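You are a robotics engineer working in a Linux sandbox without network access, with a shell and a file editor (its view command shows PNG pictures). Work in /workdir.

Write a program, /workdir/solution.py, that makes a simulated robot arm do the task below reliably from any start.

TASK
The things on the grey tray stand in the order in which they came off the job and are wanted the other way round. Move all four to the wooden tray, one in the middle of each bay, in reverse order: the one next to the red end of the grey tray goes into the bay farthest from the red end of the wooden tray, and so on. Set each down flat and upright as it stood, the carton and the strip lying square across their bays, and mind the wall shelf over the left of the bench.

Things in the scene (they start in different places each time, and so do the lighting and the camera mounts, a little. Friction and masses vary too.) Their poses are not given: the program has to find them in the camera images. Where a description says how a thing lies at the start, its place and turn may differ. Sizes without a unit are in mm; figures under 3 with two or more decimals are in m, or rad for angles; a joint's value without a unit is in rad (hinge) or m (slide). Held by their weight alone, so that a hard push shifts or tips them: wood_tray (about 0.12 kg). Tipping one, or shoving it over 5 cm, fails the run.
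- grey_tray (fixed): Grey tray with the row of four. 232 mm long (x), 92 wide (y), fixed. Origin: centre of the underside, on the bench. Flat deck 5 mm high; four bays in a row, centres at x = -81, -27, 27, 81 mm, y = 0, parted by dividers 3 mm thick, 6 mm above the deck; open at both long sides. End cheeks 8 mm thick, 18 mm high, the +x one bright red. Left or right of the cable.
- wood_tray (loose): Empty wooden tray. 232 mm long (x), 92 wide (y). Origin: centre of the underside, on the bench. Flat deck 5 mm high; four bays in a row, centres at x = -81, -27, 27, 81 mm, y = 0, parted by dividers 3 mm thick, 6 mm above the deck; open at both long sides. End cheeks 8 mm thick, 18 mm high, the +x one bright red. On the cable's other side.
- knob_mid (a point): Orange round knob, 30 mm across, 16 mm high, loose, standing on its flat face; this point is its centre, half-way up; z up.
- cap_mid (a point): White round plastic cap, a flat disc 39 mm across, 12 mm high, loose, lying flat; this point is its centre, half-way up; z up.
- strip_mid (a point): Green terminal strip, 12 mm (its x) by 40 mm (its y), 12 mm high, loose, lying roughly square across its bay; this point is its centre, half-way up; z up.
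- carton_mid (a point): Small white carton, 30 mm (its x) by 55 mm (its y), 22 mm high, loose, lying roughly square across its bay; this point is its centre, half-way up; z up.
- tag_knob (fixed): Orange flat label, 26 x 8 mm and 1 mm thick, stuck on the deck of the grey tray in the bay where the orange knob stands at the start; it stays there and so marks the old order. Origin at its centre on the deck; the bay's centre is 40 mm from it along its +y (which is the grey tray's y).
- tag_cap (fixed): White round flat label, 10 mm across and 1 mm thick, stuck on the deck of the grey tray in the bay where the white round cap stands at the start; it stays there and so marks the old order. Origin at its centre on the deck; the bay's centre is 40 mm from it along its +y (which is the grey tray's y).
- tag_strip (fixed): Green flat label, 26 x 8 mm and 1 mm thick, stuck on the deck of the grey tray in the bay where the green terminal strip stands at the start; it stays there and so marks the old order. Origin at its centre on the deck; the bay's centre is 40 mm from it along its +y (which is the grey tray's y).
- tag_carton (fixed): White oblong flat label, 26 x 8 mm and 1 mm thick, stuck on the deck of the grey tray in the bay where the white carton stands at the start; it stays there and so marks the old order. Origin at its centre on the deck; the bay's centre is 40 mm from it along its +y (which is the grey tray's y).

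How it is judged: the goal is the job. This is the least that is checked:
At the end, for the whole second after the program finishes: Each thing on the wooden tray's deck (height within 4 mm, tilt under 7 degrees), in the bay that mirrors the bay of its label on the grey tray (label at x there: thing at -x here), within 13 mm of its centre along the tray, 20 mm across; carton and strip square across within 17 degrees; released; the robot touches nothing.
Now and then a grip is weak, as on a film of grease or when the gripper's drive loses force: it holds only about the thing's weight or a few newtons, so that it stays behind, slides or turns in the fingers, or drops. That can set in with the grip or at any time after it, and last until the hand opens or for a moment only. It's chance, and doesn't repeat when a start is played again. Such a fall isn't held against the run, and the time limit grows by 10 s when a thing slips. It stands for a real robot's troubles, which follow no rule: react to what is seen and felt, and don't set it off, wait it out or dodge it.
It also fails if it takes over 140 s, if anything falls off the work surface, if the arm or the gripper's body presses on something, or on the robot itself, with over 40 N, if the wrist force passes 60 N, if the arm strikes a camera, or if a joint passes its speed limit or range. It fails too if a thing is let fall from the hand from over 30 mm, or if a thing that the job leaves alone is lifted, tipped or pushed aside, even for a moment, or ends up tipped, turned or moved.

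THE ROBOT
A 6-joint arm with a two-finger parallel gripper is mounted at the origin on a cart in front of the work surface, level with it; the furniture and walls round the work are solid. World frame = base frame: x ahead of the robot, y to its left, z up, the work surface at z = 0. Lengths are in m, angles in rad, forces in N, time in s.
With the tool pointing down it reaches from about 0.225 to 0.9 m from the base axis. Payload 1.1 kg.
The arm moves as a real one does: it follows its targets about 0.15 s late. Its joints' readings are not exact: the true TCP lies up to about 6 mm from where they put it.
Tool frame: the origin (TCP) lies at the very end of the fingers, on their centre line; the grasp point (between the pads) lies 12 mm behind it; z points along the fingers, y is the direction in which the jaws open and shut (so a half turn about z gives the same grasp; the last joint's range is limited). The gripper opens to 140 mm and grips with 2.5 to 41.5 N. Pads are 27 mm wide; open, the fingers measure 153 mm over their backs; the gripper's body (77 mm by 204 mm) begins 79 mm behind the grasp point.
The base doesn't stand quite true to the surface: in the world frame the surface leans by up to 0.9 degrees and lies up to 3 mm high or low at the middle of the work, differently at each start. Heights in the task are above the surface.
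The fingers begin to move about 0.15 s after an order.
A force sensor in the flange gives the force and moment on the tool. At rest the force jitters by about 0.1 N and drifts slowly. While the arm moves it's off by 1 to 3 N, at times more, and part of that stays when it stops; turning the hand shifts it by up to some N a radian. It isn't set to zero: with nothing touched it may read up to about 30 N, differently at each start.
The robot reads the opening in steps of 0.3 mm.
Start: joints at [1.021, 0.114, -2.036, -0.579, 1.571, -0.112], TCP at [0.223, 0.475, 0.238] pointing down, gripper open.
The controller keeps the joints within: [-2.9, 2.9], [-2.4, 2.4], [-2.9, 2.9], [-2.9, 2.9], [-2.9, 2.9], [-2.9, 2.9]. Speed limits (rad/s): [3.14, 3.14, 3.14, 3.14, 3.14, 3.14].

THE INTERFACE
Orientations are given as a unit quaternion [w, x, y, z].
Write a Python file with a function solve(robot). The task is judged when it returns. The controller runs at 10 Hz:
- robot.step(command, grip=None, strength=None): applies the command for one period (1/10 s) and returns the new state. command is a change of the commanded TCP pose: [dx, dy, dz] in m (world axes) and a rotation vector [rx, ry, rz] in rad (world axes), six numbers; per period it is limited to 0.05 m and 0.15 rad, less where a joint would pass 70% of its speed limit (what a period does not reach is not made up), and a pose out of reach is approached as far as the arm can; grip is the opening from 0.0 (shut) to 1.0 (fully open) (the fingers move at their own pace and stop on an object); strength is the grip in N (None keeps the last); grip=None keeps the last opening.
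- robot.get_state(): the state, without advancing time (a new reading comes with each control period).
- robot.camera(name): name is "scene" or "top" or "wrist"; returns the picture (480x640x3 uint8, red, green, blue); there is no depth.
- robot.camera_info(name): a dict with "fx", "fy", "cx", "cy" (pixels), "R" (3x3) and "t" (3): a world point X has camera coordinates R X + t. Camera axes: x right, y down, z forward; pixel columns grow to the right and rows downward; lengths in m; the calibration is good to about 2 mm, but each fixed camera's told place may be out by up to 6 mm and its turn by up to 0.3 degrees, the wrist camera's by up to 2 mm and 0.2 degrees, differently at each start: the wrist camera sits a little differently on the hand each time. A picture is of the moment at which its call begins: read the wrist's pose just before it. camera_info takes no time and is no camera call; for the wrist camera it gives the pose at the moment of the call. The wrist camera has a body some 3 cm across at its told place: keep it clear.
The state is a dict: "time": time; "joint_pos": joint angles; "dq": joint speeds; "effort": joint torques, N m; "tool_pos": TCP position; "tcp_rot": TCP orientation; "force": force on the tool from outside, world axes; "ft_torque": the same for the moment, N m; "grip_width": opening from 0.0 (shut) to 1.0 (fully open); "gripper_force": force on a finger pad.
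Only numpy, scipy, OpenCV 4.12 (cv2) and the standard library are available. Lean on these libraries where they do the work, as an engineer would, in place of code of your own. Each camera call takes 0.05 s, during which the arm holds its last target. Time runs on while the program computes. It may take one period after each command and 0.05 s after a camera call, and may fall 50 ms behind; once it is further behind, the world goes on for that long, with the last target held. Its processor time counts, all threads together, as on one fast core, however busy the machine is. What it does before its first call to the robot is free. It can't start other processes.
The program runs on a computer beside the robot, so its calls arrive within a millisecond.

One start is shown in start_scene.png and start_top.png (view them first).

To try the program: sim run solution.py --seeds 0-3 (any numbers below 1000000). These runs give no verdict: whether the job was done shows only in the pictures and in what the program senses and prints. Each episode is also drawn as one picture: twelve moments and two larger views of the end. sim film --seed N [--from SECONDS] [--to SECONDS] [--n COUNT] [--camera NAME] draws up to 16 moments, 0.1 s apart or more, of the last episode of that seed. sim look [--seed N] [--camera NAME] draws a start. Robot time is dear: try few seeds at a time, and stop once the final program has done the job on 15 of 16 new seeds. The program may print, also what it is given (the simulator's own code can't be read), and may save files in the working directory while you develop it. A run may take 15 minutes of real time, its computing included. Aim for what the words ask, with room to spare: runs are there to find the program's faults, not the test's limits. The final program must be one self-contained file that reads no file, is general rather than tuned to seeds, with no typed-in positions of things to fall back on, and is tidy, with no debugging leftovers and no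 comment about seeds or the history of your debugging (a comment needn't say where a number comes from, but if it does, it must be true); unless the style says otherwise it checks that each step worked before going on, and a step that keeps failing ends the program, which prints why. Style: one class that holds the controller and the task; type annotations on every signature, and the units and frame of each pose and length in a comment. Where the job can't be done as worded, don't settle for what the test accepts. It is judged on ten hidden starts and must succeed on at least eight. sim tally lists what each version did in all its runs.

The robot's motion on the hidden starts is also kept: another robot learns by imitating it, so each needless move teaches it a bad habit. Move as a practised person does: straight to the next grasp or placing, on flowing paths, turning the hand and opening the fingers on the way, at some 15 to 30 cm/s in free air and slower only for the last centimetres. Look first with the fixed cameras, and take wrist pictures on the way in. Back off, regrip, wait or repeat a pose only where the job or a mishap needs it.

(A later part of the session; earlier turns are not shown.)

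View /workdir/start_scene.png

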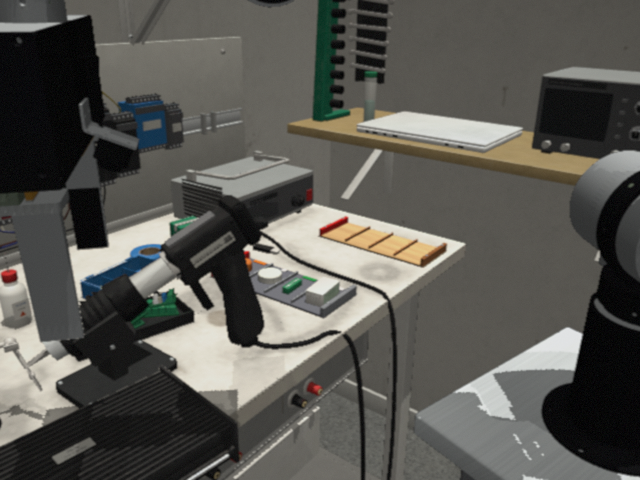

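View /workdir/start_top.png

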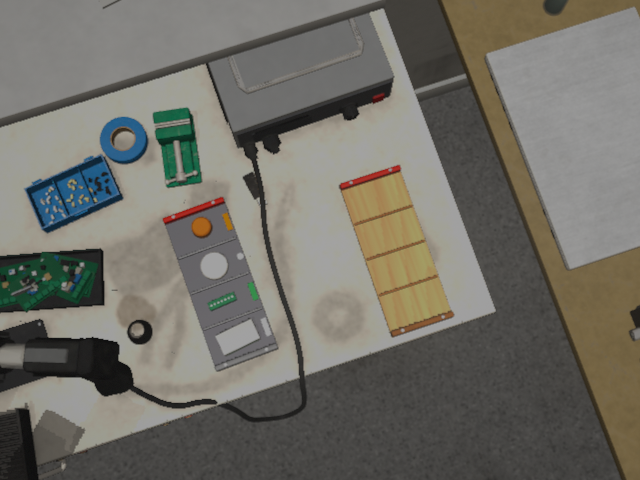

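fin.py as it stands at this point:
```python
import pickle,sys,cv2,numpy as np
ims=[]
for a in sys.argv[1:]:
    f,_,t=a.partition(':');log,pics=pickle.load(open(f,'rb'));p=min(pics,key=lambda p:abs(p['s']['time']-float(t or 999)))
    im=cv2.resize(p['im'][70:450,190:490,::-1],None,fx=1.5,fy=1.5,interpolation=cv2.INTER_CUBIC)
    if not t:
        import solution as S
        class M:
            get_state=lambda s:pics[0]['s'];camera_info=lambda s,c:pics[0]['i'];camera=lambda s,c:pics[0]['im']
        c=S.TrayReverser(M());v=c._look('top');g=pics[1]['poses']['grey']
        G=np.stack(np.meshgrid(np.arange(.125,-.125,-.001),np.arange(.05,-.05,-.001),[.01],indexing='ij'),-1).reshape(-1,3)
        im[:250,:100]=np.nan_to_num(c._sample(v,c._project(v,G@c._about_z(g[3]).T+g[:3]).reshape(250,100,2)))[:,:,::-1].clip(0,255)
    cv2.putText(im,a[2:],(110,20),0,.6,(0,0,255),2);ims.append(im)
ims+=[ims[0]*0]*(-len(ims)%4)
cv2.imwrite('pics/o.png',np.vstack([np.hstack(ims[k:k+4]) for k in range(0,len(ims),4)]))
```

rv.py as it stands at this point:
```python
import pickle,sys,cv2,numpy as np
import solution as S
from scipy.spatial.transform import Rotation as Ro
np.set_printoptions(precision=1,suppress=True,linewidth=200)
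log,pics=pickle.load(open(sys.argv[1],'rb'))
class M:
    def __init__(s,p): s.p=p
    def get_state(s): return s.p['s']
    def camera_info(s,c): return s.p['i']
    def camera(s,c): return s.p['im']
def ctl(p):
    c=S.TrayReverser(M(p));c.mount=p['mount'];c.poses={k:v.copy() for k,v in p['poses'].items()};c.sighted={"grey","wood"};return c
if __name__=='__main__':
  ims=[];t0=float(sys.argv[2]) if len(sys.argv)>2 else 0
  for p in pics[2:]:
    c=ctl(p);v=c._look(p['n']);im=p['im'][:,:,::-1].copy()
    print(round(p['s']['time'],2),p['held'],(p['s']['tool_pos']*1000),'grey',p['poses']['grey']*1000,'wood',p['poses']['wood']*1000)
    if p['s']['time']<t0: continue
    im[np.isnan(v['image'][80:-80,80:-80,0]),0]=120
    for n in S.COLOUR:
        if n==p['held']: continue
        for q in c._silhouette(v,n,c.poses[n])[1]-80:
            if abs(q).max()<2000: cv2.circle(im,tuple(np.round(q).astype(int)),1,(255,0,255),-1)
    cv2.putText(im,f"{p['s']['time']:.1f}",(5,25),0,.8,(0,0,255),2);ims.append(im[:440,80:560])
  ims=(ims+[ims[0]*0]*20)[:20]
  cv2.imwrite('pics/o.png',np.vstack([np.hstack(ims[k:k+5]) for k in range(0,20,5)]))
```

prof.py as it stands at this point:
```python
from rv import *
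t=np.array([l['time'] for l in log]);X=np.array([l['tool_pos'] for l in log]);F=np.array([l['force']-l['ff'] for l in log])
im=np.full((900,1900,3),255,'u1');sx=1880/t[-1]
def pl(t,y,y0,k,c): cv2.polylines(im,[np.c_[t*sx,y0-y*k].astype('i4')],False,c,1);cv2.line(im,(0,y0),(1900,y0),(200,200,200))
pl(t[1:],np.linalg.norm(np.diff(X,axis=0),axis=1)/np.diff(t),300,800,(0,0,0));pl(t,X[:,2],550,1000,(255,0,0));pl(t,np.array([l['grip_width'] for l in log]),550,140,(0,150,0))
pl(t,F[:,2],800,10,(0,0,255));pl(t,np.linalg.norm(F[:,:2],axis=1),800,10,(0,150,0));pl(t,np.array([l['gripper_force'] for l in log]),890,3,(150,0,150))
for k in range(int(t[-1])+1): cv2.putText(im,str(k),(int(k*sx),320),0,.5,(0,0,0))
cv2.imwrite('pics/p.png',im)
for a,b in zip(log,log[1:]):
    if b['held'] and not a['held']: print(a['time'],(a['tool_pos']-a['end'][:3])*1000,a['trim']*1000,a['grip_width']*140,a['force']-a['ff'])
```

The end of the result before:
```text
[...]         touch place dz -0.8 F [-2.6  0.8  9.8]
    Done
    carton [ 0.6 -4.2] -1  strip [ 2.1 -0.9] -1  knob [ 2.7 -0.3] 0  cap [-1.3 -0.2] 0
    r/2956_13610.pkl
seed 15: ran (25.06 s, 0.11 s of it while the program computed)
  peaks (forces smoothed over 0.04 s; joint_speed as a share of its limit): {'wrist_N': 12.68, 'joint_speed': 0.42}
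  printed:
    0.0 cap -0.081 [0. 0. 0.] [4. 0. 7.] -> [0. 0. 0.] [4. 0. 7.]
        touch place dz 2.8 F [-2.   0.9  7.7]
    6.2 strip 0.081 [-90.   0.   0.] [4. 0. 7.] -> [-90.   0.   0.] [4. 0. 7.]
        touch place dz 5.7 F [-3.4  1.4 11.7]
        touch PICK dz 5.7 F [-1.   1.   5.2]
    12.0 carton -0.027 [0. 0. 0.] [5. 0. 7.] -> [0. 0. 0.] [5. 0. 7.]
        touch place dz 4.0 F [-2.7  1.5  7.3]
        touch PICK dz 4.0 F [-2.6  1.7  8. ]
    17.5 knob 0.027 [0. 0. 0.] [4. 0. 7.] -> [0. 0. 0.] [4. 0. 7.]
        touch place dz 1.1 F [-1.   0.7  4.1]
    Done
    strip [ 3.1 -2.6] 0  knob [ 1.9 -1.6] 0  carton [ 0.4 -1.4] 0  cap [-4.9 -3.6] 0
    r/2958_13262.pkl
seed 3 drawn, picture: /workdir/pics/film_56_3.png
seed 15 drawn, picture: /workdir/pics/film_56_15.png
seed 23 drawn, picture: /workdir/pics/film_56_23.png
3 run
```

```bash
cd /workdir && python3 fin.py r/3007_13502.pkl r/2956_13610.pkl r/2958_13262.pkl; cp pics/o.png pics/o1.png; python3 rv.py r/2958_13262.pkl; python3 prof.py r/2958_13262.pkl
```

View /workdir/pics/o1.png

View /workdir/pics/o.png

View /workdir/pics/p.png

```text
2.31 None [525.8 186.2 129.6] grey [500.5 150.9   1.5 108.3] wood [ 567.8 -145.6    1.5  180.3]
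2.66 None [567.8 161.   62.4] grey [501.  151.4   0.2 109.4] wood [ 567.8 -145.6    1.5  180.3]
4.91 cap [520.2 -52.5  62.3] grey [501.  151.4   0.2 109.4] wood [ 570.  -151.3   -5.5  193. ]
5.26 cap [ 498.4 -139.9   51.2] grey [501.  151.4   0.2 109.4] wood [ 566.3 -149.6   -7.1  194.8]
6.21 None [ 486.9 -165.4    4.3] grey [501.  151.4   0.2 109.4] wood [ 568.7 -146.4   -3.1  182.4]
8.46 None [422.6 125.6  49.8] grey [501.  151.6   0.6 110.3] wood [ 568.7 -146.4   -3.1  182.4]
11.21 strip [ 642.7 -123.    41.6] grey [501.  151.6   0.6 110.3] wood [ 570.2 -146.5   -7.   184. ]
11.96 None [ 650.8 -132.2    7.8] grey [501.  151.6   0.6 110.3] wood [ 569.7 -145.4   -6.9  183.7]
14.01 None [540.9 132.7  55.8] grey [498.7 152.1   0.2 111.8] wood [ 569.7 -145.4   -6.9  183.7]
16.66 carton [ 542.9 -137.9   42.6] grey [498.7 152.1   0.2 111.8] wood [ 570.2 -148.    -7.2  182.8]
17.51 None [ 544.6 -153.3    7.4] grey [498.7 152.1   0.2 111.8] wood [ 569.9 -146.5   -2.6  183.5]
19.06 None [478.  130.6  49. ] grey [498.4 154.6  -0.9 113. ] wood [ 569.9 -146.5   -2.6  183.5]
21.61 knob [ 590.5 -122.4   50.5] grey [498.4 154.6  -0.9 113. ] wood [ 569.5 -147.8   -4.6  183.2]
22.66 None [ 596.7 -143.5    5.2] grey [498.4 154.6  -0.9 113. ] wood [ 569.2 -146.2   -2.5  182.8]
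23.71 None [ 595.3 -143.1  115.4] grey [498.4 154.6  -0.9 113. ] wood [ 568.9 -146.5   -3.2  183.2]
3.7083 [ 0.3  0.2 -0.1] [-0.1  0.1 -1. ] 38.59925522772845 [-0.5 -0.1  1.2]
9.5083 [-0.4  0.4 -0.3] [-0.3  0.3 -1. ] 12.042967631051276 [-0.7 -0.4  1.1]
15.1583 [-0.   0.4  0. ] [-0.3  0.2 -0.7] 54.96533944428531 [-0.3  0.   1.3]
20.1083 [-0.4  0.4 -0.2] [-0.2  0.4 -0.7] 29.64422801489545 [-0.2 -0.1  0.8]
```

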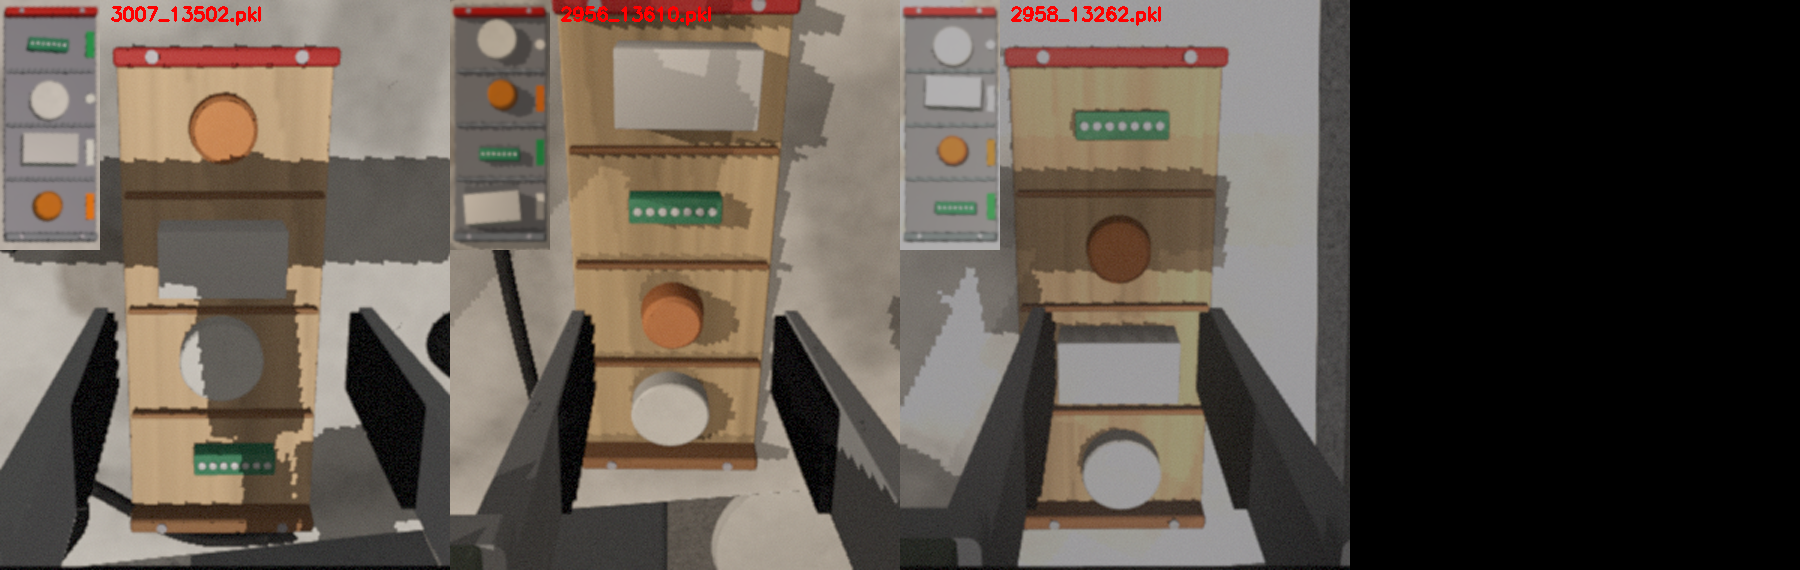

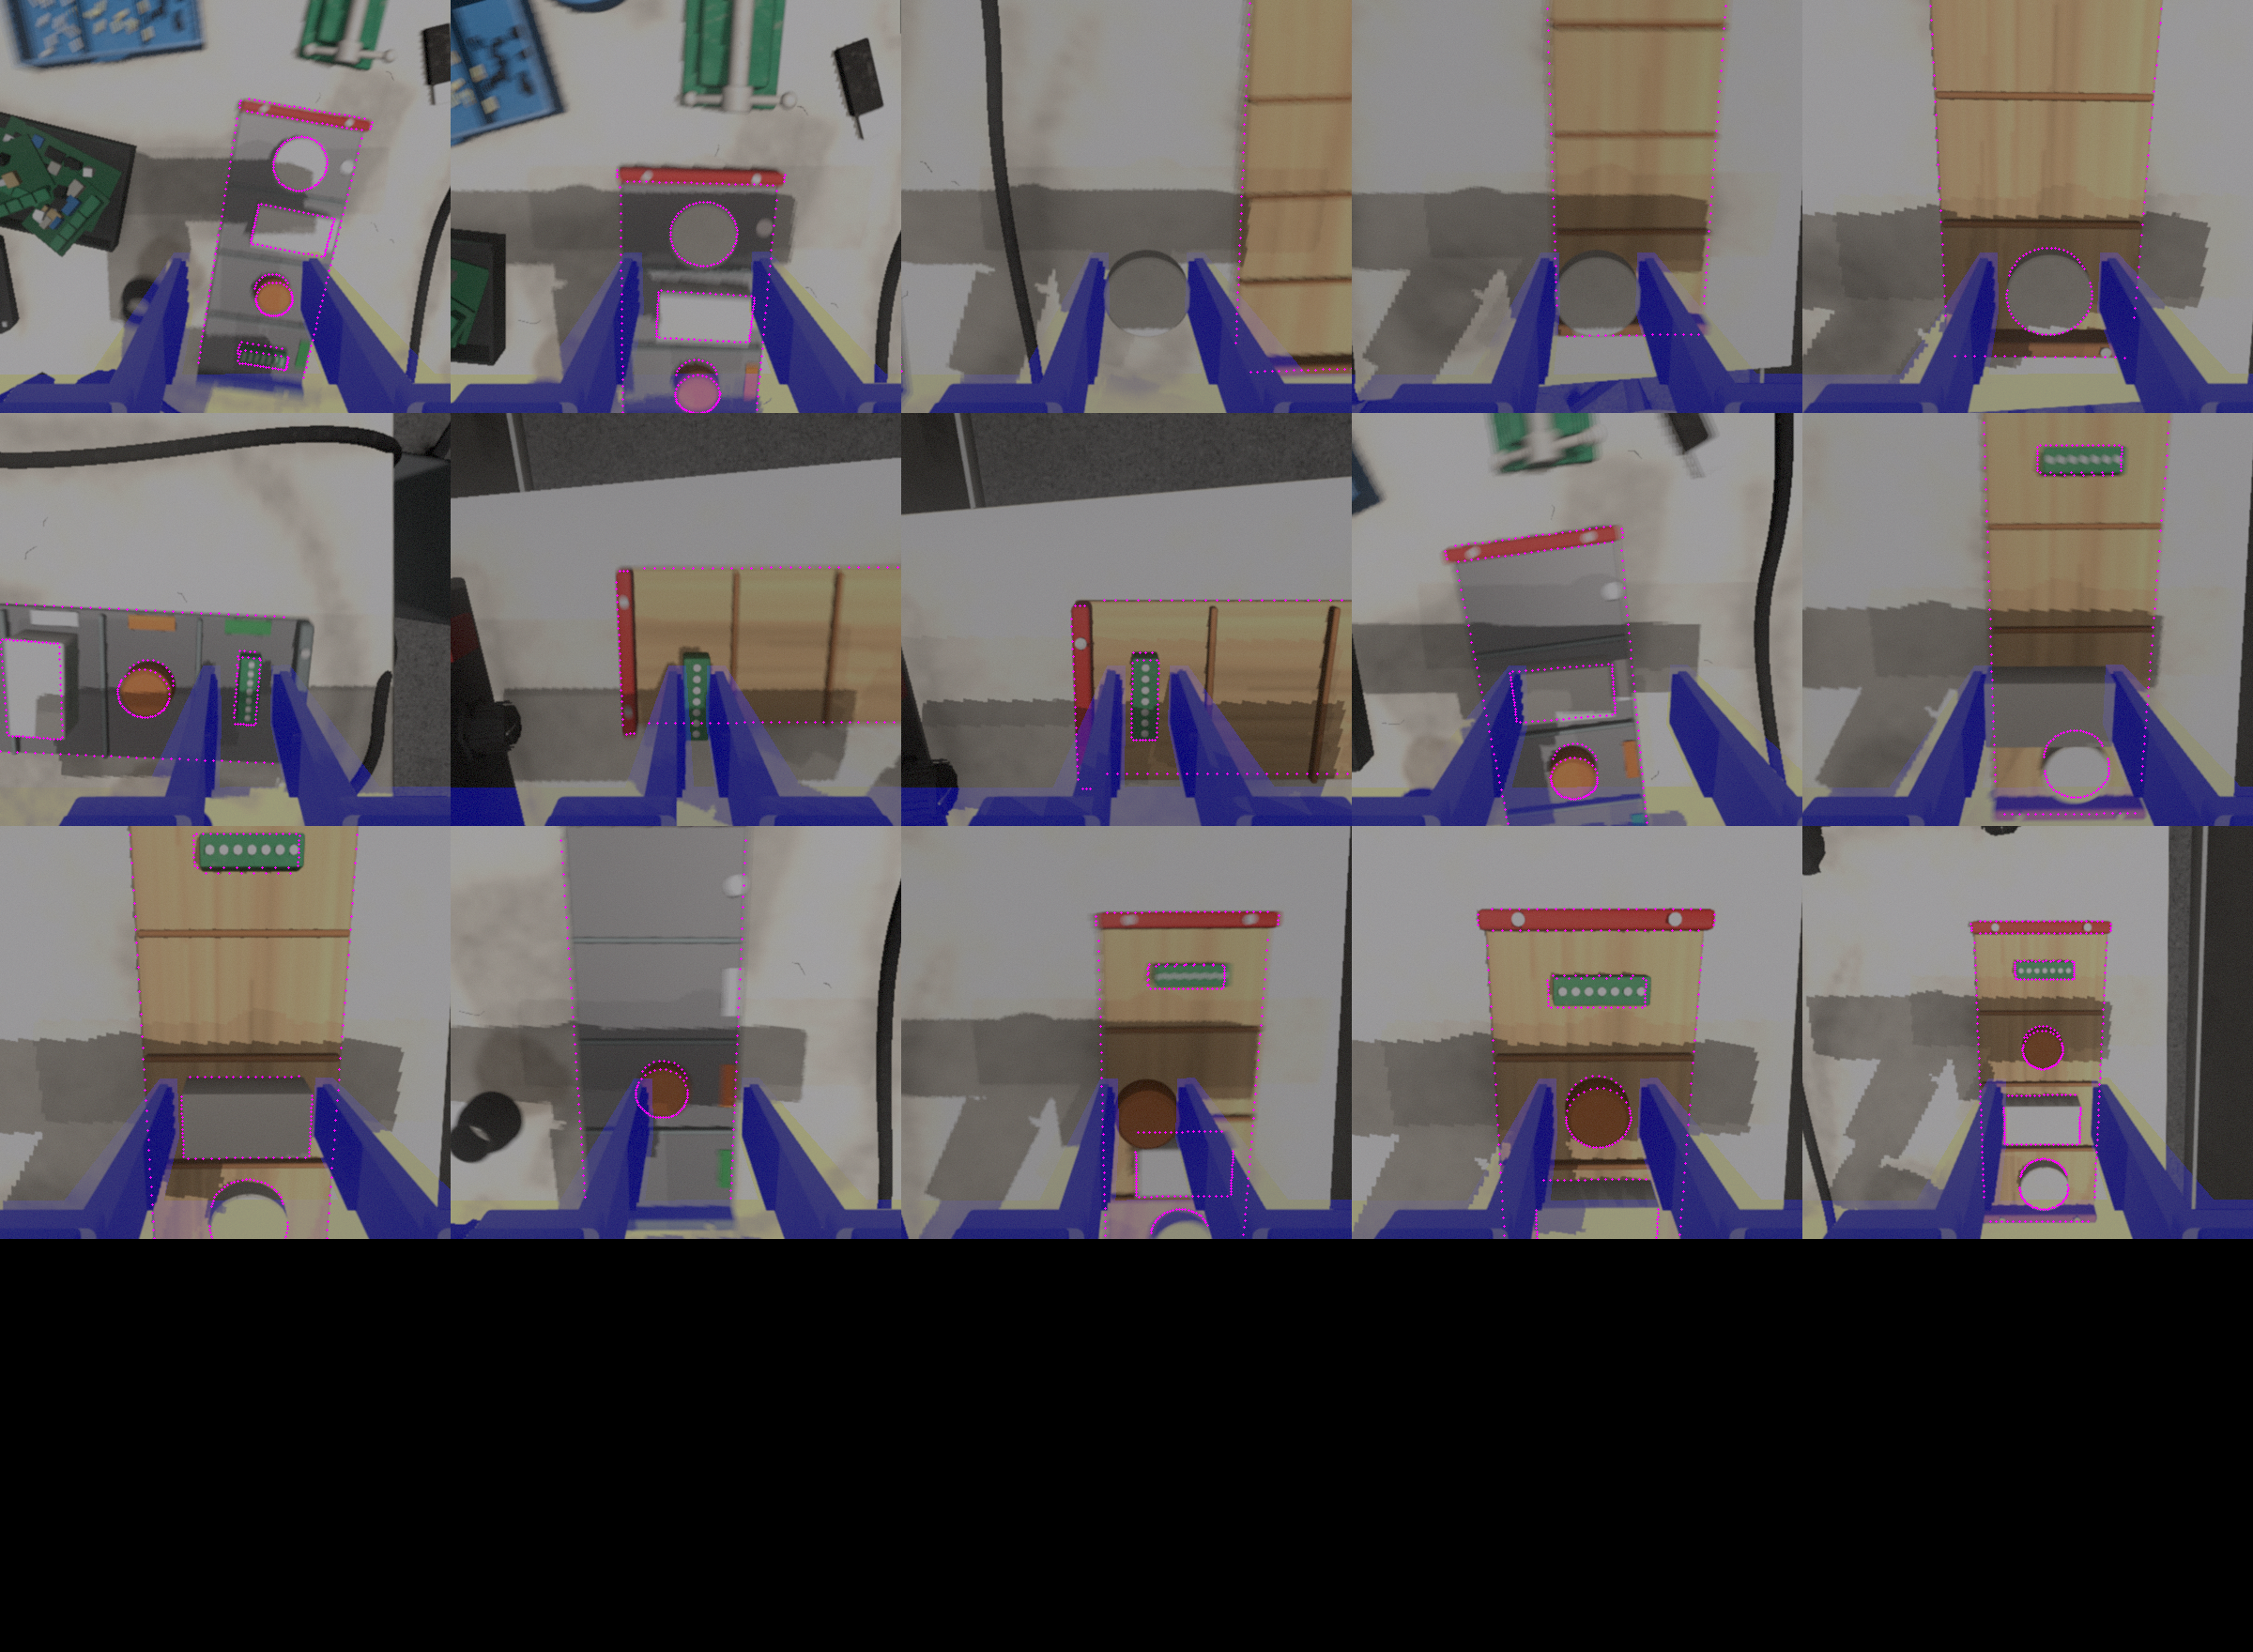

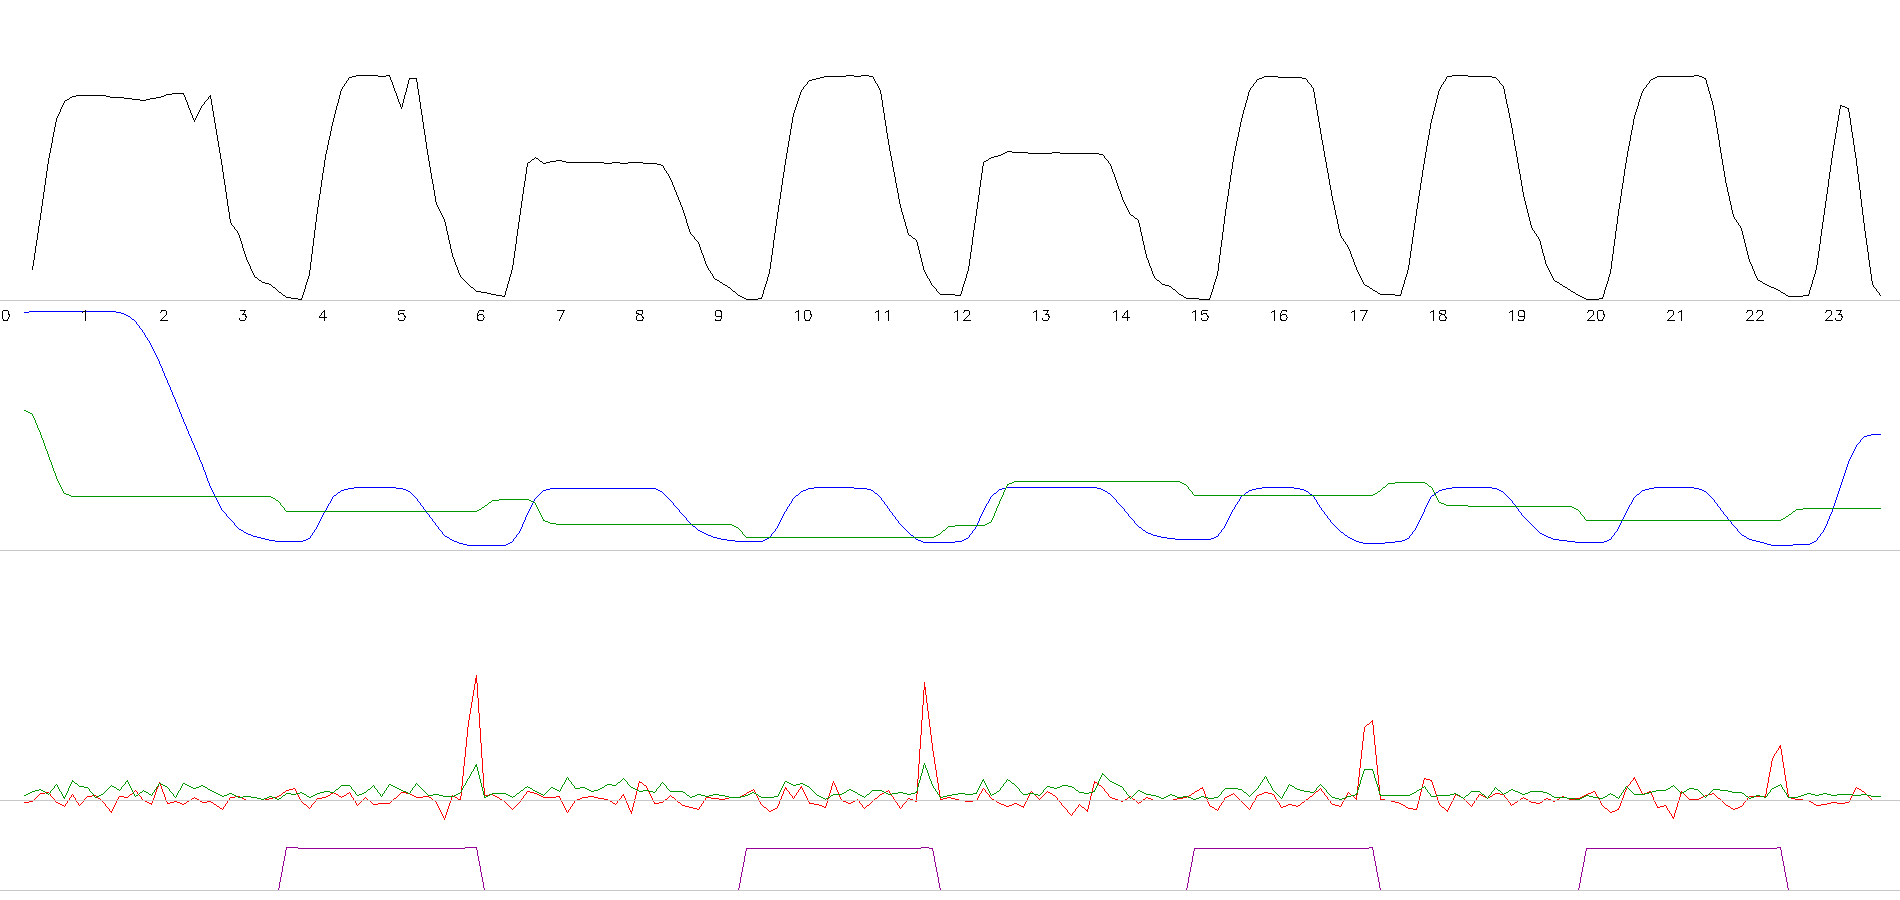

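```bash
cd /workdir && python3 rv.py r/3007_13502.pkl; python3 - <<'E'
import pickle,numpy as np
np.set_printoptions(precision=1,suppress=True,linewidth=200)
log,pics=pickle.load(open('r/3007_13502.pkl','rb'))
for l in log:
    if 3<l['time']<10: print(round(l['time'],2),l['held'],np.array(l['tool_pos'])*1000,l['hand'][:3]*1000,np.degrees(l['hand'][3:]),round(l['end'][2]*1000,1),l['force']-l['ff'],round(l['grip_width']*140,1),round(l['gripper_force'],1))
E
```

View /workdir/pics/o.png

```text
3.08 None [602.6 -64.8 103.1] grey [ 584.8 -155.4   -2.2  224.1] wood [464.5 173.3  -2.2 139.7]
3.43 None [ 648.8 -126.3   61.8] grey [ 584.4 -154.3   -1.8  227.9] wood [464.5 173.3  -2.2 139.7]
7.58 strip [419.4 129.4  57.6] grey [ 584.4 -154.3   -1.8  227.9] wood [464.7 172.3   2.6 154. ]
7.93 strip [391.7 159.7  52.7] grey [ 584.4 -154.3   -1.8  227.9] wood [466.  173.3   2.1 150.8]
9.38 None [385.4 168.1   9.3] grey [ 584.4 -154.3   -1.8  227.9] wood [466.  172.5   2.1 151.8]
11.73 None [ 501.1 -158.2   46.9] grey [ 584.  -152.8   -0.7  234.6] wood [466.  172.5   2.1 151.8]
14.38 knob [542.9 157.9  51.6] grey [ 584.  -152.8   -0.7  234.6] wood [462.6 176.7   0.3 145.3]
15.43 None [542.5 188.8   9.7] grey [ 584.  -152.8   -0.7  234.6] wood [462.4 177.2  -0.  140.8]
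17.08 None [ 597.4 -124.2   51.4] grey [ 584.3 -152.3    0.4  237.4] wood [462.4 177.2  -0.  140.8]
19.83 cap [442.3 153.9  52.6] grey [ 584.3 -152.3    0.4  237.4] wood [466.2 177.   -0.8 144.5]
20.98 None [432.4 175.3  11.8] grey [ 584.3 -152.3    0.4  237.4] wood [466.2 177.2  -1.  147.8]
22.73 None [ 552.1 -135.    50.9] grey [ 584.3 -152.5    0.3  237.8] wood [466.2 177.2  -1.  147.8]
25.38 carton [497.8 162.8  48.6] grey [ 584.3 -152.5    0.3  237.8] wood [462.6 177.2  -0.9 139.7]
26.43 None [488.9 181.5  10.6] grey [ 584.3 -152.5    0.3  237.8] wood [462.5 177.4  -0.6 138.7]
27.38 None [488.6 181.5 111.9] grey [ 584.3 -152.5    0.3  237.8] wood [462.6 177.3  -1.4 137.8]
3.08 None [602.6 -64.8 103.1] [608.5 -73.9  97.6] [ 95.7 -17.7  -3. ] 13.5 [-1.8  0.3 -0.5] 25.9 0.0
3.23 None [620.7 -91.1  88.2] [623.  -94.4  86.6] [ 96.9 -18.4  -3.2] 11.2 [-0.3  0.   0.5] 25.9 0.0
3.33 None [ 635.8 -109.3   77.4] [ 642.2 -118.9   69.4] [ 98.1 -19.2  -3.3] 11.2 [ 1.4 -1.   0.6] 25.9 0.0
3.43 None [ 648.8 -126.3   61.8] [ 654.7 -134.5   54.1] [ 98.9 -19.8  -3.4] 11.2 [-0.7  0.1  0.5] 25.9 0.0
3.58 None [ 658.2 -139.1   42.1] [ 661.3 -141.7   40.3] [ 99.3 -20.   -3.4] 11.7 [-0.4  0.3 -0.5] 25.9 0.0
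3.68 None [ 661.3 -140.4   33.3] [ 662.5 -140.9   27.1] [ 99.3 -20.1  -3.4] 11.7 [0.9 0.2 0.2] 25.9 0.0
3.78 None [ 661.8 -140.6   25.4] [ 662.3 -140.4   21.3] [ 99.4 -20.1  -3.4] 11.7 [0.3 0.2 0.1] 25.9 0.0
3.88 None [ 662.1 -140.7   20.5] [ 662.3 -140.4   17.4] [ 99.4 -20.1  -3.4] 11.7 [-0.1  0.5 -0.3] 25.9 0.0
3.98 None [ 662.5 -140.6   17.7] [ 662.3 -140.4   15. ] [ 99.4 -20.1  -3.4] 11.7 [-0.   0.   0.1] 25.9 0.0
4.08 None [ 662.9 -140.4   15.4] [ 662.3 -140.4   13.3] [ 99.4 -20.1  -3.4] 11.7 [-0.3  0.2  0.2] 25.9 0.0
4.18 None [ 662.8 -140.1   13.3] [ 662.3 -140.4   11.7] [ 99.4 -20.1  -3.4] 11.7 [ 0.3  0.1 -0.5] 25.9 0.0
4.28 None [ 662.7 -140.    12. ] [ 662.3 -140.4   11.7] [ 99.4 -20.1  -3.4] 11.7 [0.  0.2 0. ] 21.3 0.0
4.38 None [ 662.7 -140.    11.8] [ 662.3 -140.4   11.7] [ 99.4 -20.1  -3.4] 11.7 [-0.3 -0.1  0.4] 11.7 13.9
4.48 None [ 662.7 -140.    11.8] [ 662.3 -140.4   11.7] [ 99.4 -20.1  -3.4] 11.7 [-0.4  0.   0.7] 11.7 13.9
4.58 strip [ 662.8 -139.9   11.9] [ 662.3 -140.4   11.7] [ 99.4 -20.1  -3.4] 10.9 [-0.2 -0.1 -0.5] 11.7 13.9
4.68 strip [ 662.5 -139.9   15.1] [ 662.3 -140.4   17.6] [ 99.4 -20.1  -3.4] 10.9 [ 0.3 -0.  -1.3] 11.7 13.9
4.78 strip [ 662.1 -139.7   25.9] [ 662.3 -140.4   31.3] [ 99.4 -20.1  -3.4] 10.9 [ 0.2 -0.9 -0.6] 11.7 13.9
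4.88 strip [ 659.9 -137.1   41. ] [ 658.6 -136.3   47.9] [ 97.  -20.1  -3.4] 10.9 [0.3 0.6 0.4] 11.7 13.9
4.98 strip [ 654.3 -130.    52.1] [ 650.  -126.7   54.8] [ 91.4 -20.1  -3.3] 10.9 [-0.  -0.1  0.1] 11.7 13.9
5.08 strip [ 646.1 -120.4   57. ] [ 641.  -116.8   57.3] [ 85.6 -20.1  -3.2] 10.9 [ 1.1 -0.9  0.6] 11.7 13.9
5.18 strip [ 637.1 -110.3   58.4] [ 632.  -106.8   57.8] [ 79.7 -20.1  -3.1] 10.9 [ 0.  -0.3  0. ] 11.7 13.9
5.28 strip [ 627.7 -100.3   58.4] [623.  -96.8  57.8] [ 73.9 -20.1  -3. ] 10.9 [ 0.7 -0.1 -1.1] 11.7 14.0
5.38 strip [618.1 -90.4  58.1] [614.  -86.8  57.8] [ 68.  -20.1  -2.8] 10.9 [ 1.3 -0.   0.8] 11.7 14.0
5.48 strip [608.7 -80.5  57.8] [605.  -76.8  57.8] [ 62.1 -20.1  -2.7] 10.9 [-0.3  0.   0.1] 11.7 14.0
5.58 strip [599.4 -70.5  57.7] [595.9 -66.8  57.8] [ 56.3 -20.1  -2.6] 10.9 [ 0.5 -0.2 -0.2] 11.7 14.0
5.68 strip [590.2 -60.6  57.6] [586.9 -56.8  57.8] [ 50.4 -20.1  -2.5] 10.9 [-0.2 -0.2  0.6] 11.7 14.0
5.78 strip [581.2 -50.6  57.7] [577.9 -46.8  57.8] [ 44.6 -20.1  -2.4] 10.9 [ 0.6 -1.  -0.4] 11.7 14.0
5.88 strip [572.1 -40.6  57.7] [568.9 -36.8  57.8] [ 38.7 -20.1  -2.3] 10.9 [-0.7  1.2 -0.2] 11.7 14.0
5.98 strip [563.1 -30.7  57.7] [559.9 -26.8  57.8] [ 32.8 -20.1  -2.2] 10.9 [ 0.2 -0.4  0.4] 11.7 14.0
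6.08 strip [554.2 -20.6  57.7] [550.9 -16.8  57.8] [ 27.  -20.1  -2.1] 10.9 [ 0.6 -1.1 -1. ] 11.7 14.0
6.18 strip [545.2 -10.6  57.8] [541.9  -6.8  57.8] [ 21.1 -20.1  -2. ] 10.9 [ 1.  -1.4  0.4] 11.7 14.0
6.28 strip [536.2  -0.6  57.7] [532.9   3.1  57.8] [ 15.3 -20.1  -1.8] 10.9 [-0.   0.2  0.3] 11.7 14.0
6.38 strip [527.2   9.4  57.7] [523.8  13.1  57.8] [  9.4 -20.1  -1.7] 10.9 [ 0.3 -0.1 -0.3] 11.7 14.0
6.48 strip [518.2  19.4  57.8] [514.8  23.1  57.8] [  3.5 -20.1  -1.6] 10.9 [-0.2 -0.9  0.6] 11.7 14.0
6.58 strip [508.7  29.4  57.6] [505.8  33.1  57.8] [ -2.3 -20.1  -1.5] 10.9 [-0.5 -0.1  0.4] 11.7 14.0
6.68 strip [499.6  39.4  57.6] [496.8  43.1  57.8] [ -8.2 -20.1  -1.4] 10.9 [-0.5  0.1 -0.4] 11.7 14.0
6.78 strip [490.7  49.4  57.6] [487.8  53.1  57.8] [-14.1 -20.1  -1.3] 10.9 [ 0.9 -0.8 -0.7] 11.7 14.0
6.88 strip [481.9  59.4  57.6] [478.8  63.1  57.8] [-19.9 -20.1  -1.2] 10.9 [-0.4 -0.9 -0.7] 11.7 14.0
6.98 strip [473.1  69.4  57.7] [469.8  73.1  57.8] [-25.8 -20.1  -1.1] 10.9 [ 0.1 -0.3  0.3] 11.7 14.0
7.08 strip [464.2  79.4  57.7] [460.8  83.1  57.8] [-31.6 -20.1  -1. ] 10.9 [ 0.1 -0.8  0.4] 11.7 14.0
7.18 strip [455.3  89.4  57.7] [451.7  93.1  57.8] [-37.5 -20.1  -0.8] 10.9 [-0.9 -0.4  0. ] 11.7 14.0
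7.28 strip [446.3  99.4  57.7] [442.7 103.1  57.8] [-43.4 -20.1  -0.7] 10.9 [-0.1 -1.   0. ] 11.7 14.0
7.38 strip [437.3 109.4  57.7] [433.7 113.1  57.8] [-49.2 -20.1  -0.6] 10.9 [-0.9 -0.2 -0.1] 11.7 14.0
7.48 strip [428.3 119.4  57.6] [424.7 123.1  57.8] [-55.1 -20.1  -0.5] 10.9 [-0.1  0.1  0.3] 11.7 14.0
7.58 strip [419.4 129.4  57.6] [415.7 133.1  57.8] [-60.9 -20.1  -0.4] 10.9 [-0.6 -0.6 -0.2] 11.7 14.0
7.73 strip [407.4 142.   57.2] [406.7 143.1  57.5] [-66.8 -20.1  -0.3] 15.7 [-0.5 -1.   0.1] 11.7 14.0
7.83 strip [400.4 151.3  57. ] [395.1 155.3  55.9] [-74.1 -20.1  -0.1] 15.7 [-0.4 -0.6  0.7] 11.7 14.0
7.93 strip [391.7 159.7  52.7] [387.5 163.2  50.7] [-78.9 -20.1  -0.1] 15.7 [-1.9  1.4  1.1] 11.7 14.0
8.08 strip [384.2 166.1  42.4] [383.8 166.9  41.5] [-81.1 -20.1  -0. ] 15.2 [-0.7  0.4 -0.3] 11.7 14.0
8.18 strip [384.4 167.5  34.9] [384.4 167.6  29.9] [-81.3 -20.1   0. ] 15.2 [-0.4 -0.6 -0.5] 11.7 14.0
8.28 strip [384.5 167.9  27.7] [384.9 168.   24.1] [-81.4 -20.1   0. ] 15.2 [-0.3  0.7 -0. ] 11.7 14.0
8.38 strip [384.7 168.   22.9] [384.9 168.   20.5] [-81.4 -20.1   0. ] 15.2 [-0.2 -0.3  0.3] 11.7 14.0
8.48 strip [384.6 168.1  19.7] [384.9 168.   18.3] [-81.4 -20.1   0. ] 15.2 [ 0.   0.2 -0.3] 11.7 14.0
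8.58 strip [384.5 168.2  17.4] [384.9 168.   16.5] [-81.4 -20.1   0. ] 15.2 [ 0.2  0.3 -0.4] 11.7 14.0
8.68 strip [384.3 168.1  15.5] [384.9 168.   15.2] [-81.4 -20.1   0. ] 15.2 [0.  0.3 0. ] 11.7 14.0
8.78 strip [384.2 168.1  14. ] [384.9 168.   14. ] [-81.4 -20.1   0. ] 15.2 [-0.3  0.4  0.1] 11.7 14.0
8.88 strip [384.  168.1  12.6] [384.9 168.   12.8] [-81.4 -20.1   0. ] 15.2 [-0.2 -0.1 -0.2] 11.7 14.0
8.98 strip [383.8 168.1  11.4] [384.9 168.   11.6] [-81.4 -20.1   0. ] 15.2 [ 0.5 -0.1 -0.1] 11.7 14.0
9.08 strip [384.  168.2  10.3] [384.9 168.   10.4] [-81.4 -20.1   0. ] 15.2 [ 0.1  0.6 -0.1] 11.7 14.0
9.18 None [384.6 168.2   9.4] [384.9 168.    9.2] [-81.4 -20.1   0. ] 15.2 [-0.1 -0.  -0.2] 11.7 14.0
9.28 None [385.1 168.1   9.2] [384.9 168.    9.2] [-81.4 -20.1   0. ] 15.2 [-0.3 -0.   0.4] 16.7 0.0
9.38 None [385.4 168.1   9.3] [384.9 168.    9.2] [-81.4 -20.1   0. ] 15.2 [-0.4  0.1  0.2] 22.9 0.0
9.53 None [385.5 167.9   9.5] [384.9 168.    9.2] [-81.4 -20.1   0. ] 6.7 [-0.3  0.2  0.4] 23.8 0.0
9.63 None [384.9 167.8  13.1] [384.9 168.   15.1] [-81.4 -20.1   0. ] 6.7 [-0.4  0.1 -0.6] 23.8 0.0
9.73 None [384.8 167.2  23.5] [384.9 168.   28.8] [-81.4 -20.1   0. ] 6.7 [ 0.2 -0.3 -0.1] 23.8 0.0
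9.83 None [386.8 162.1  38. ] [387.2 161.4  46.2] [-79.5 -19.7   0. ] 6.7 [-0.5  0.3  0.6] 23.8 0.0
9.93 None [392.3 150.2  49.7] [393.  145.   54.3] [-74.9 -18.7   0. ] 6.7 [-0.3 -0.4  1.5] 28.4 0.0
```

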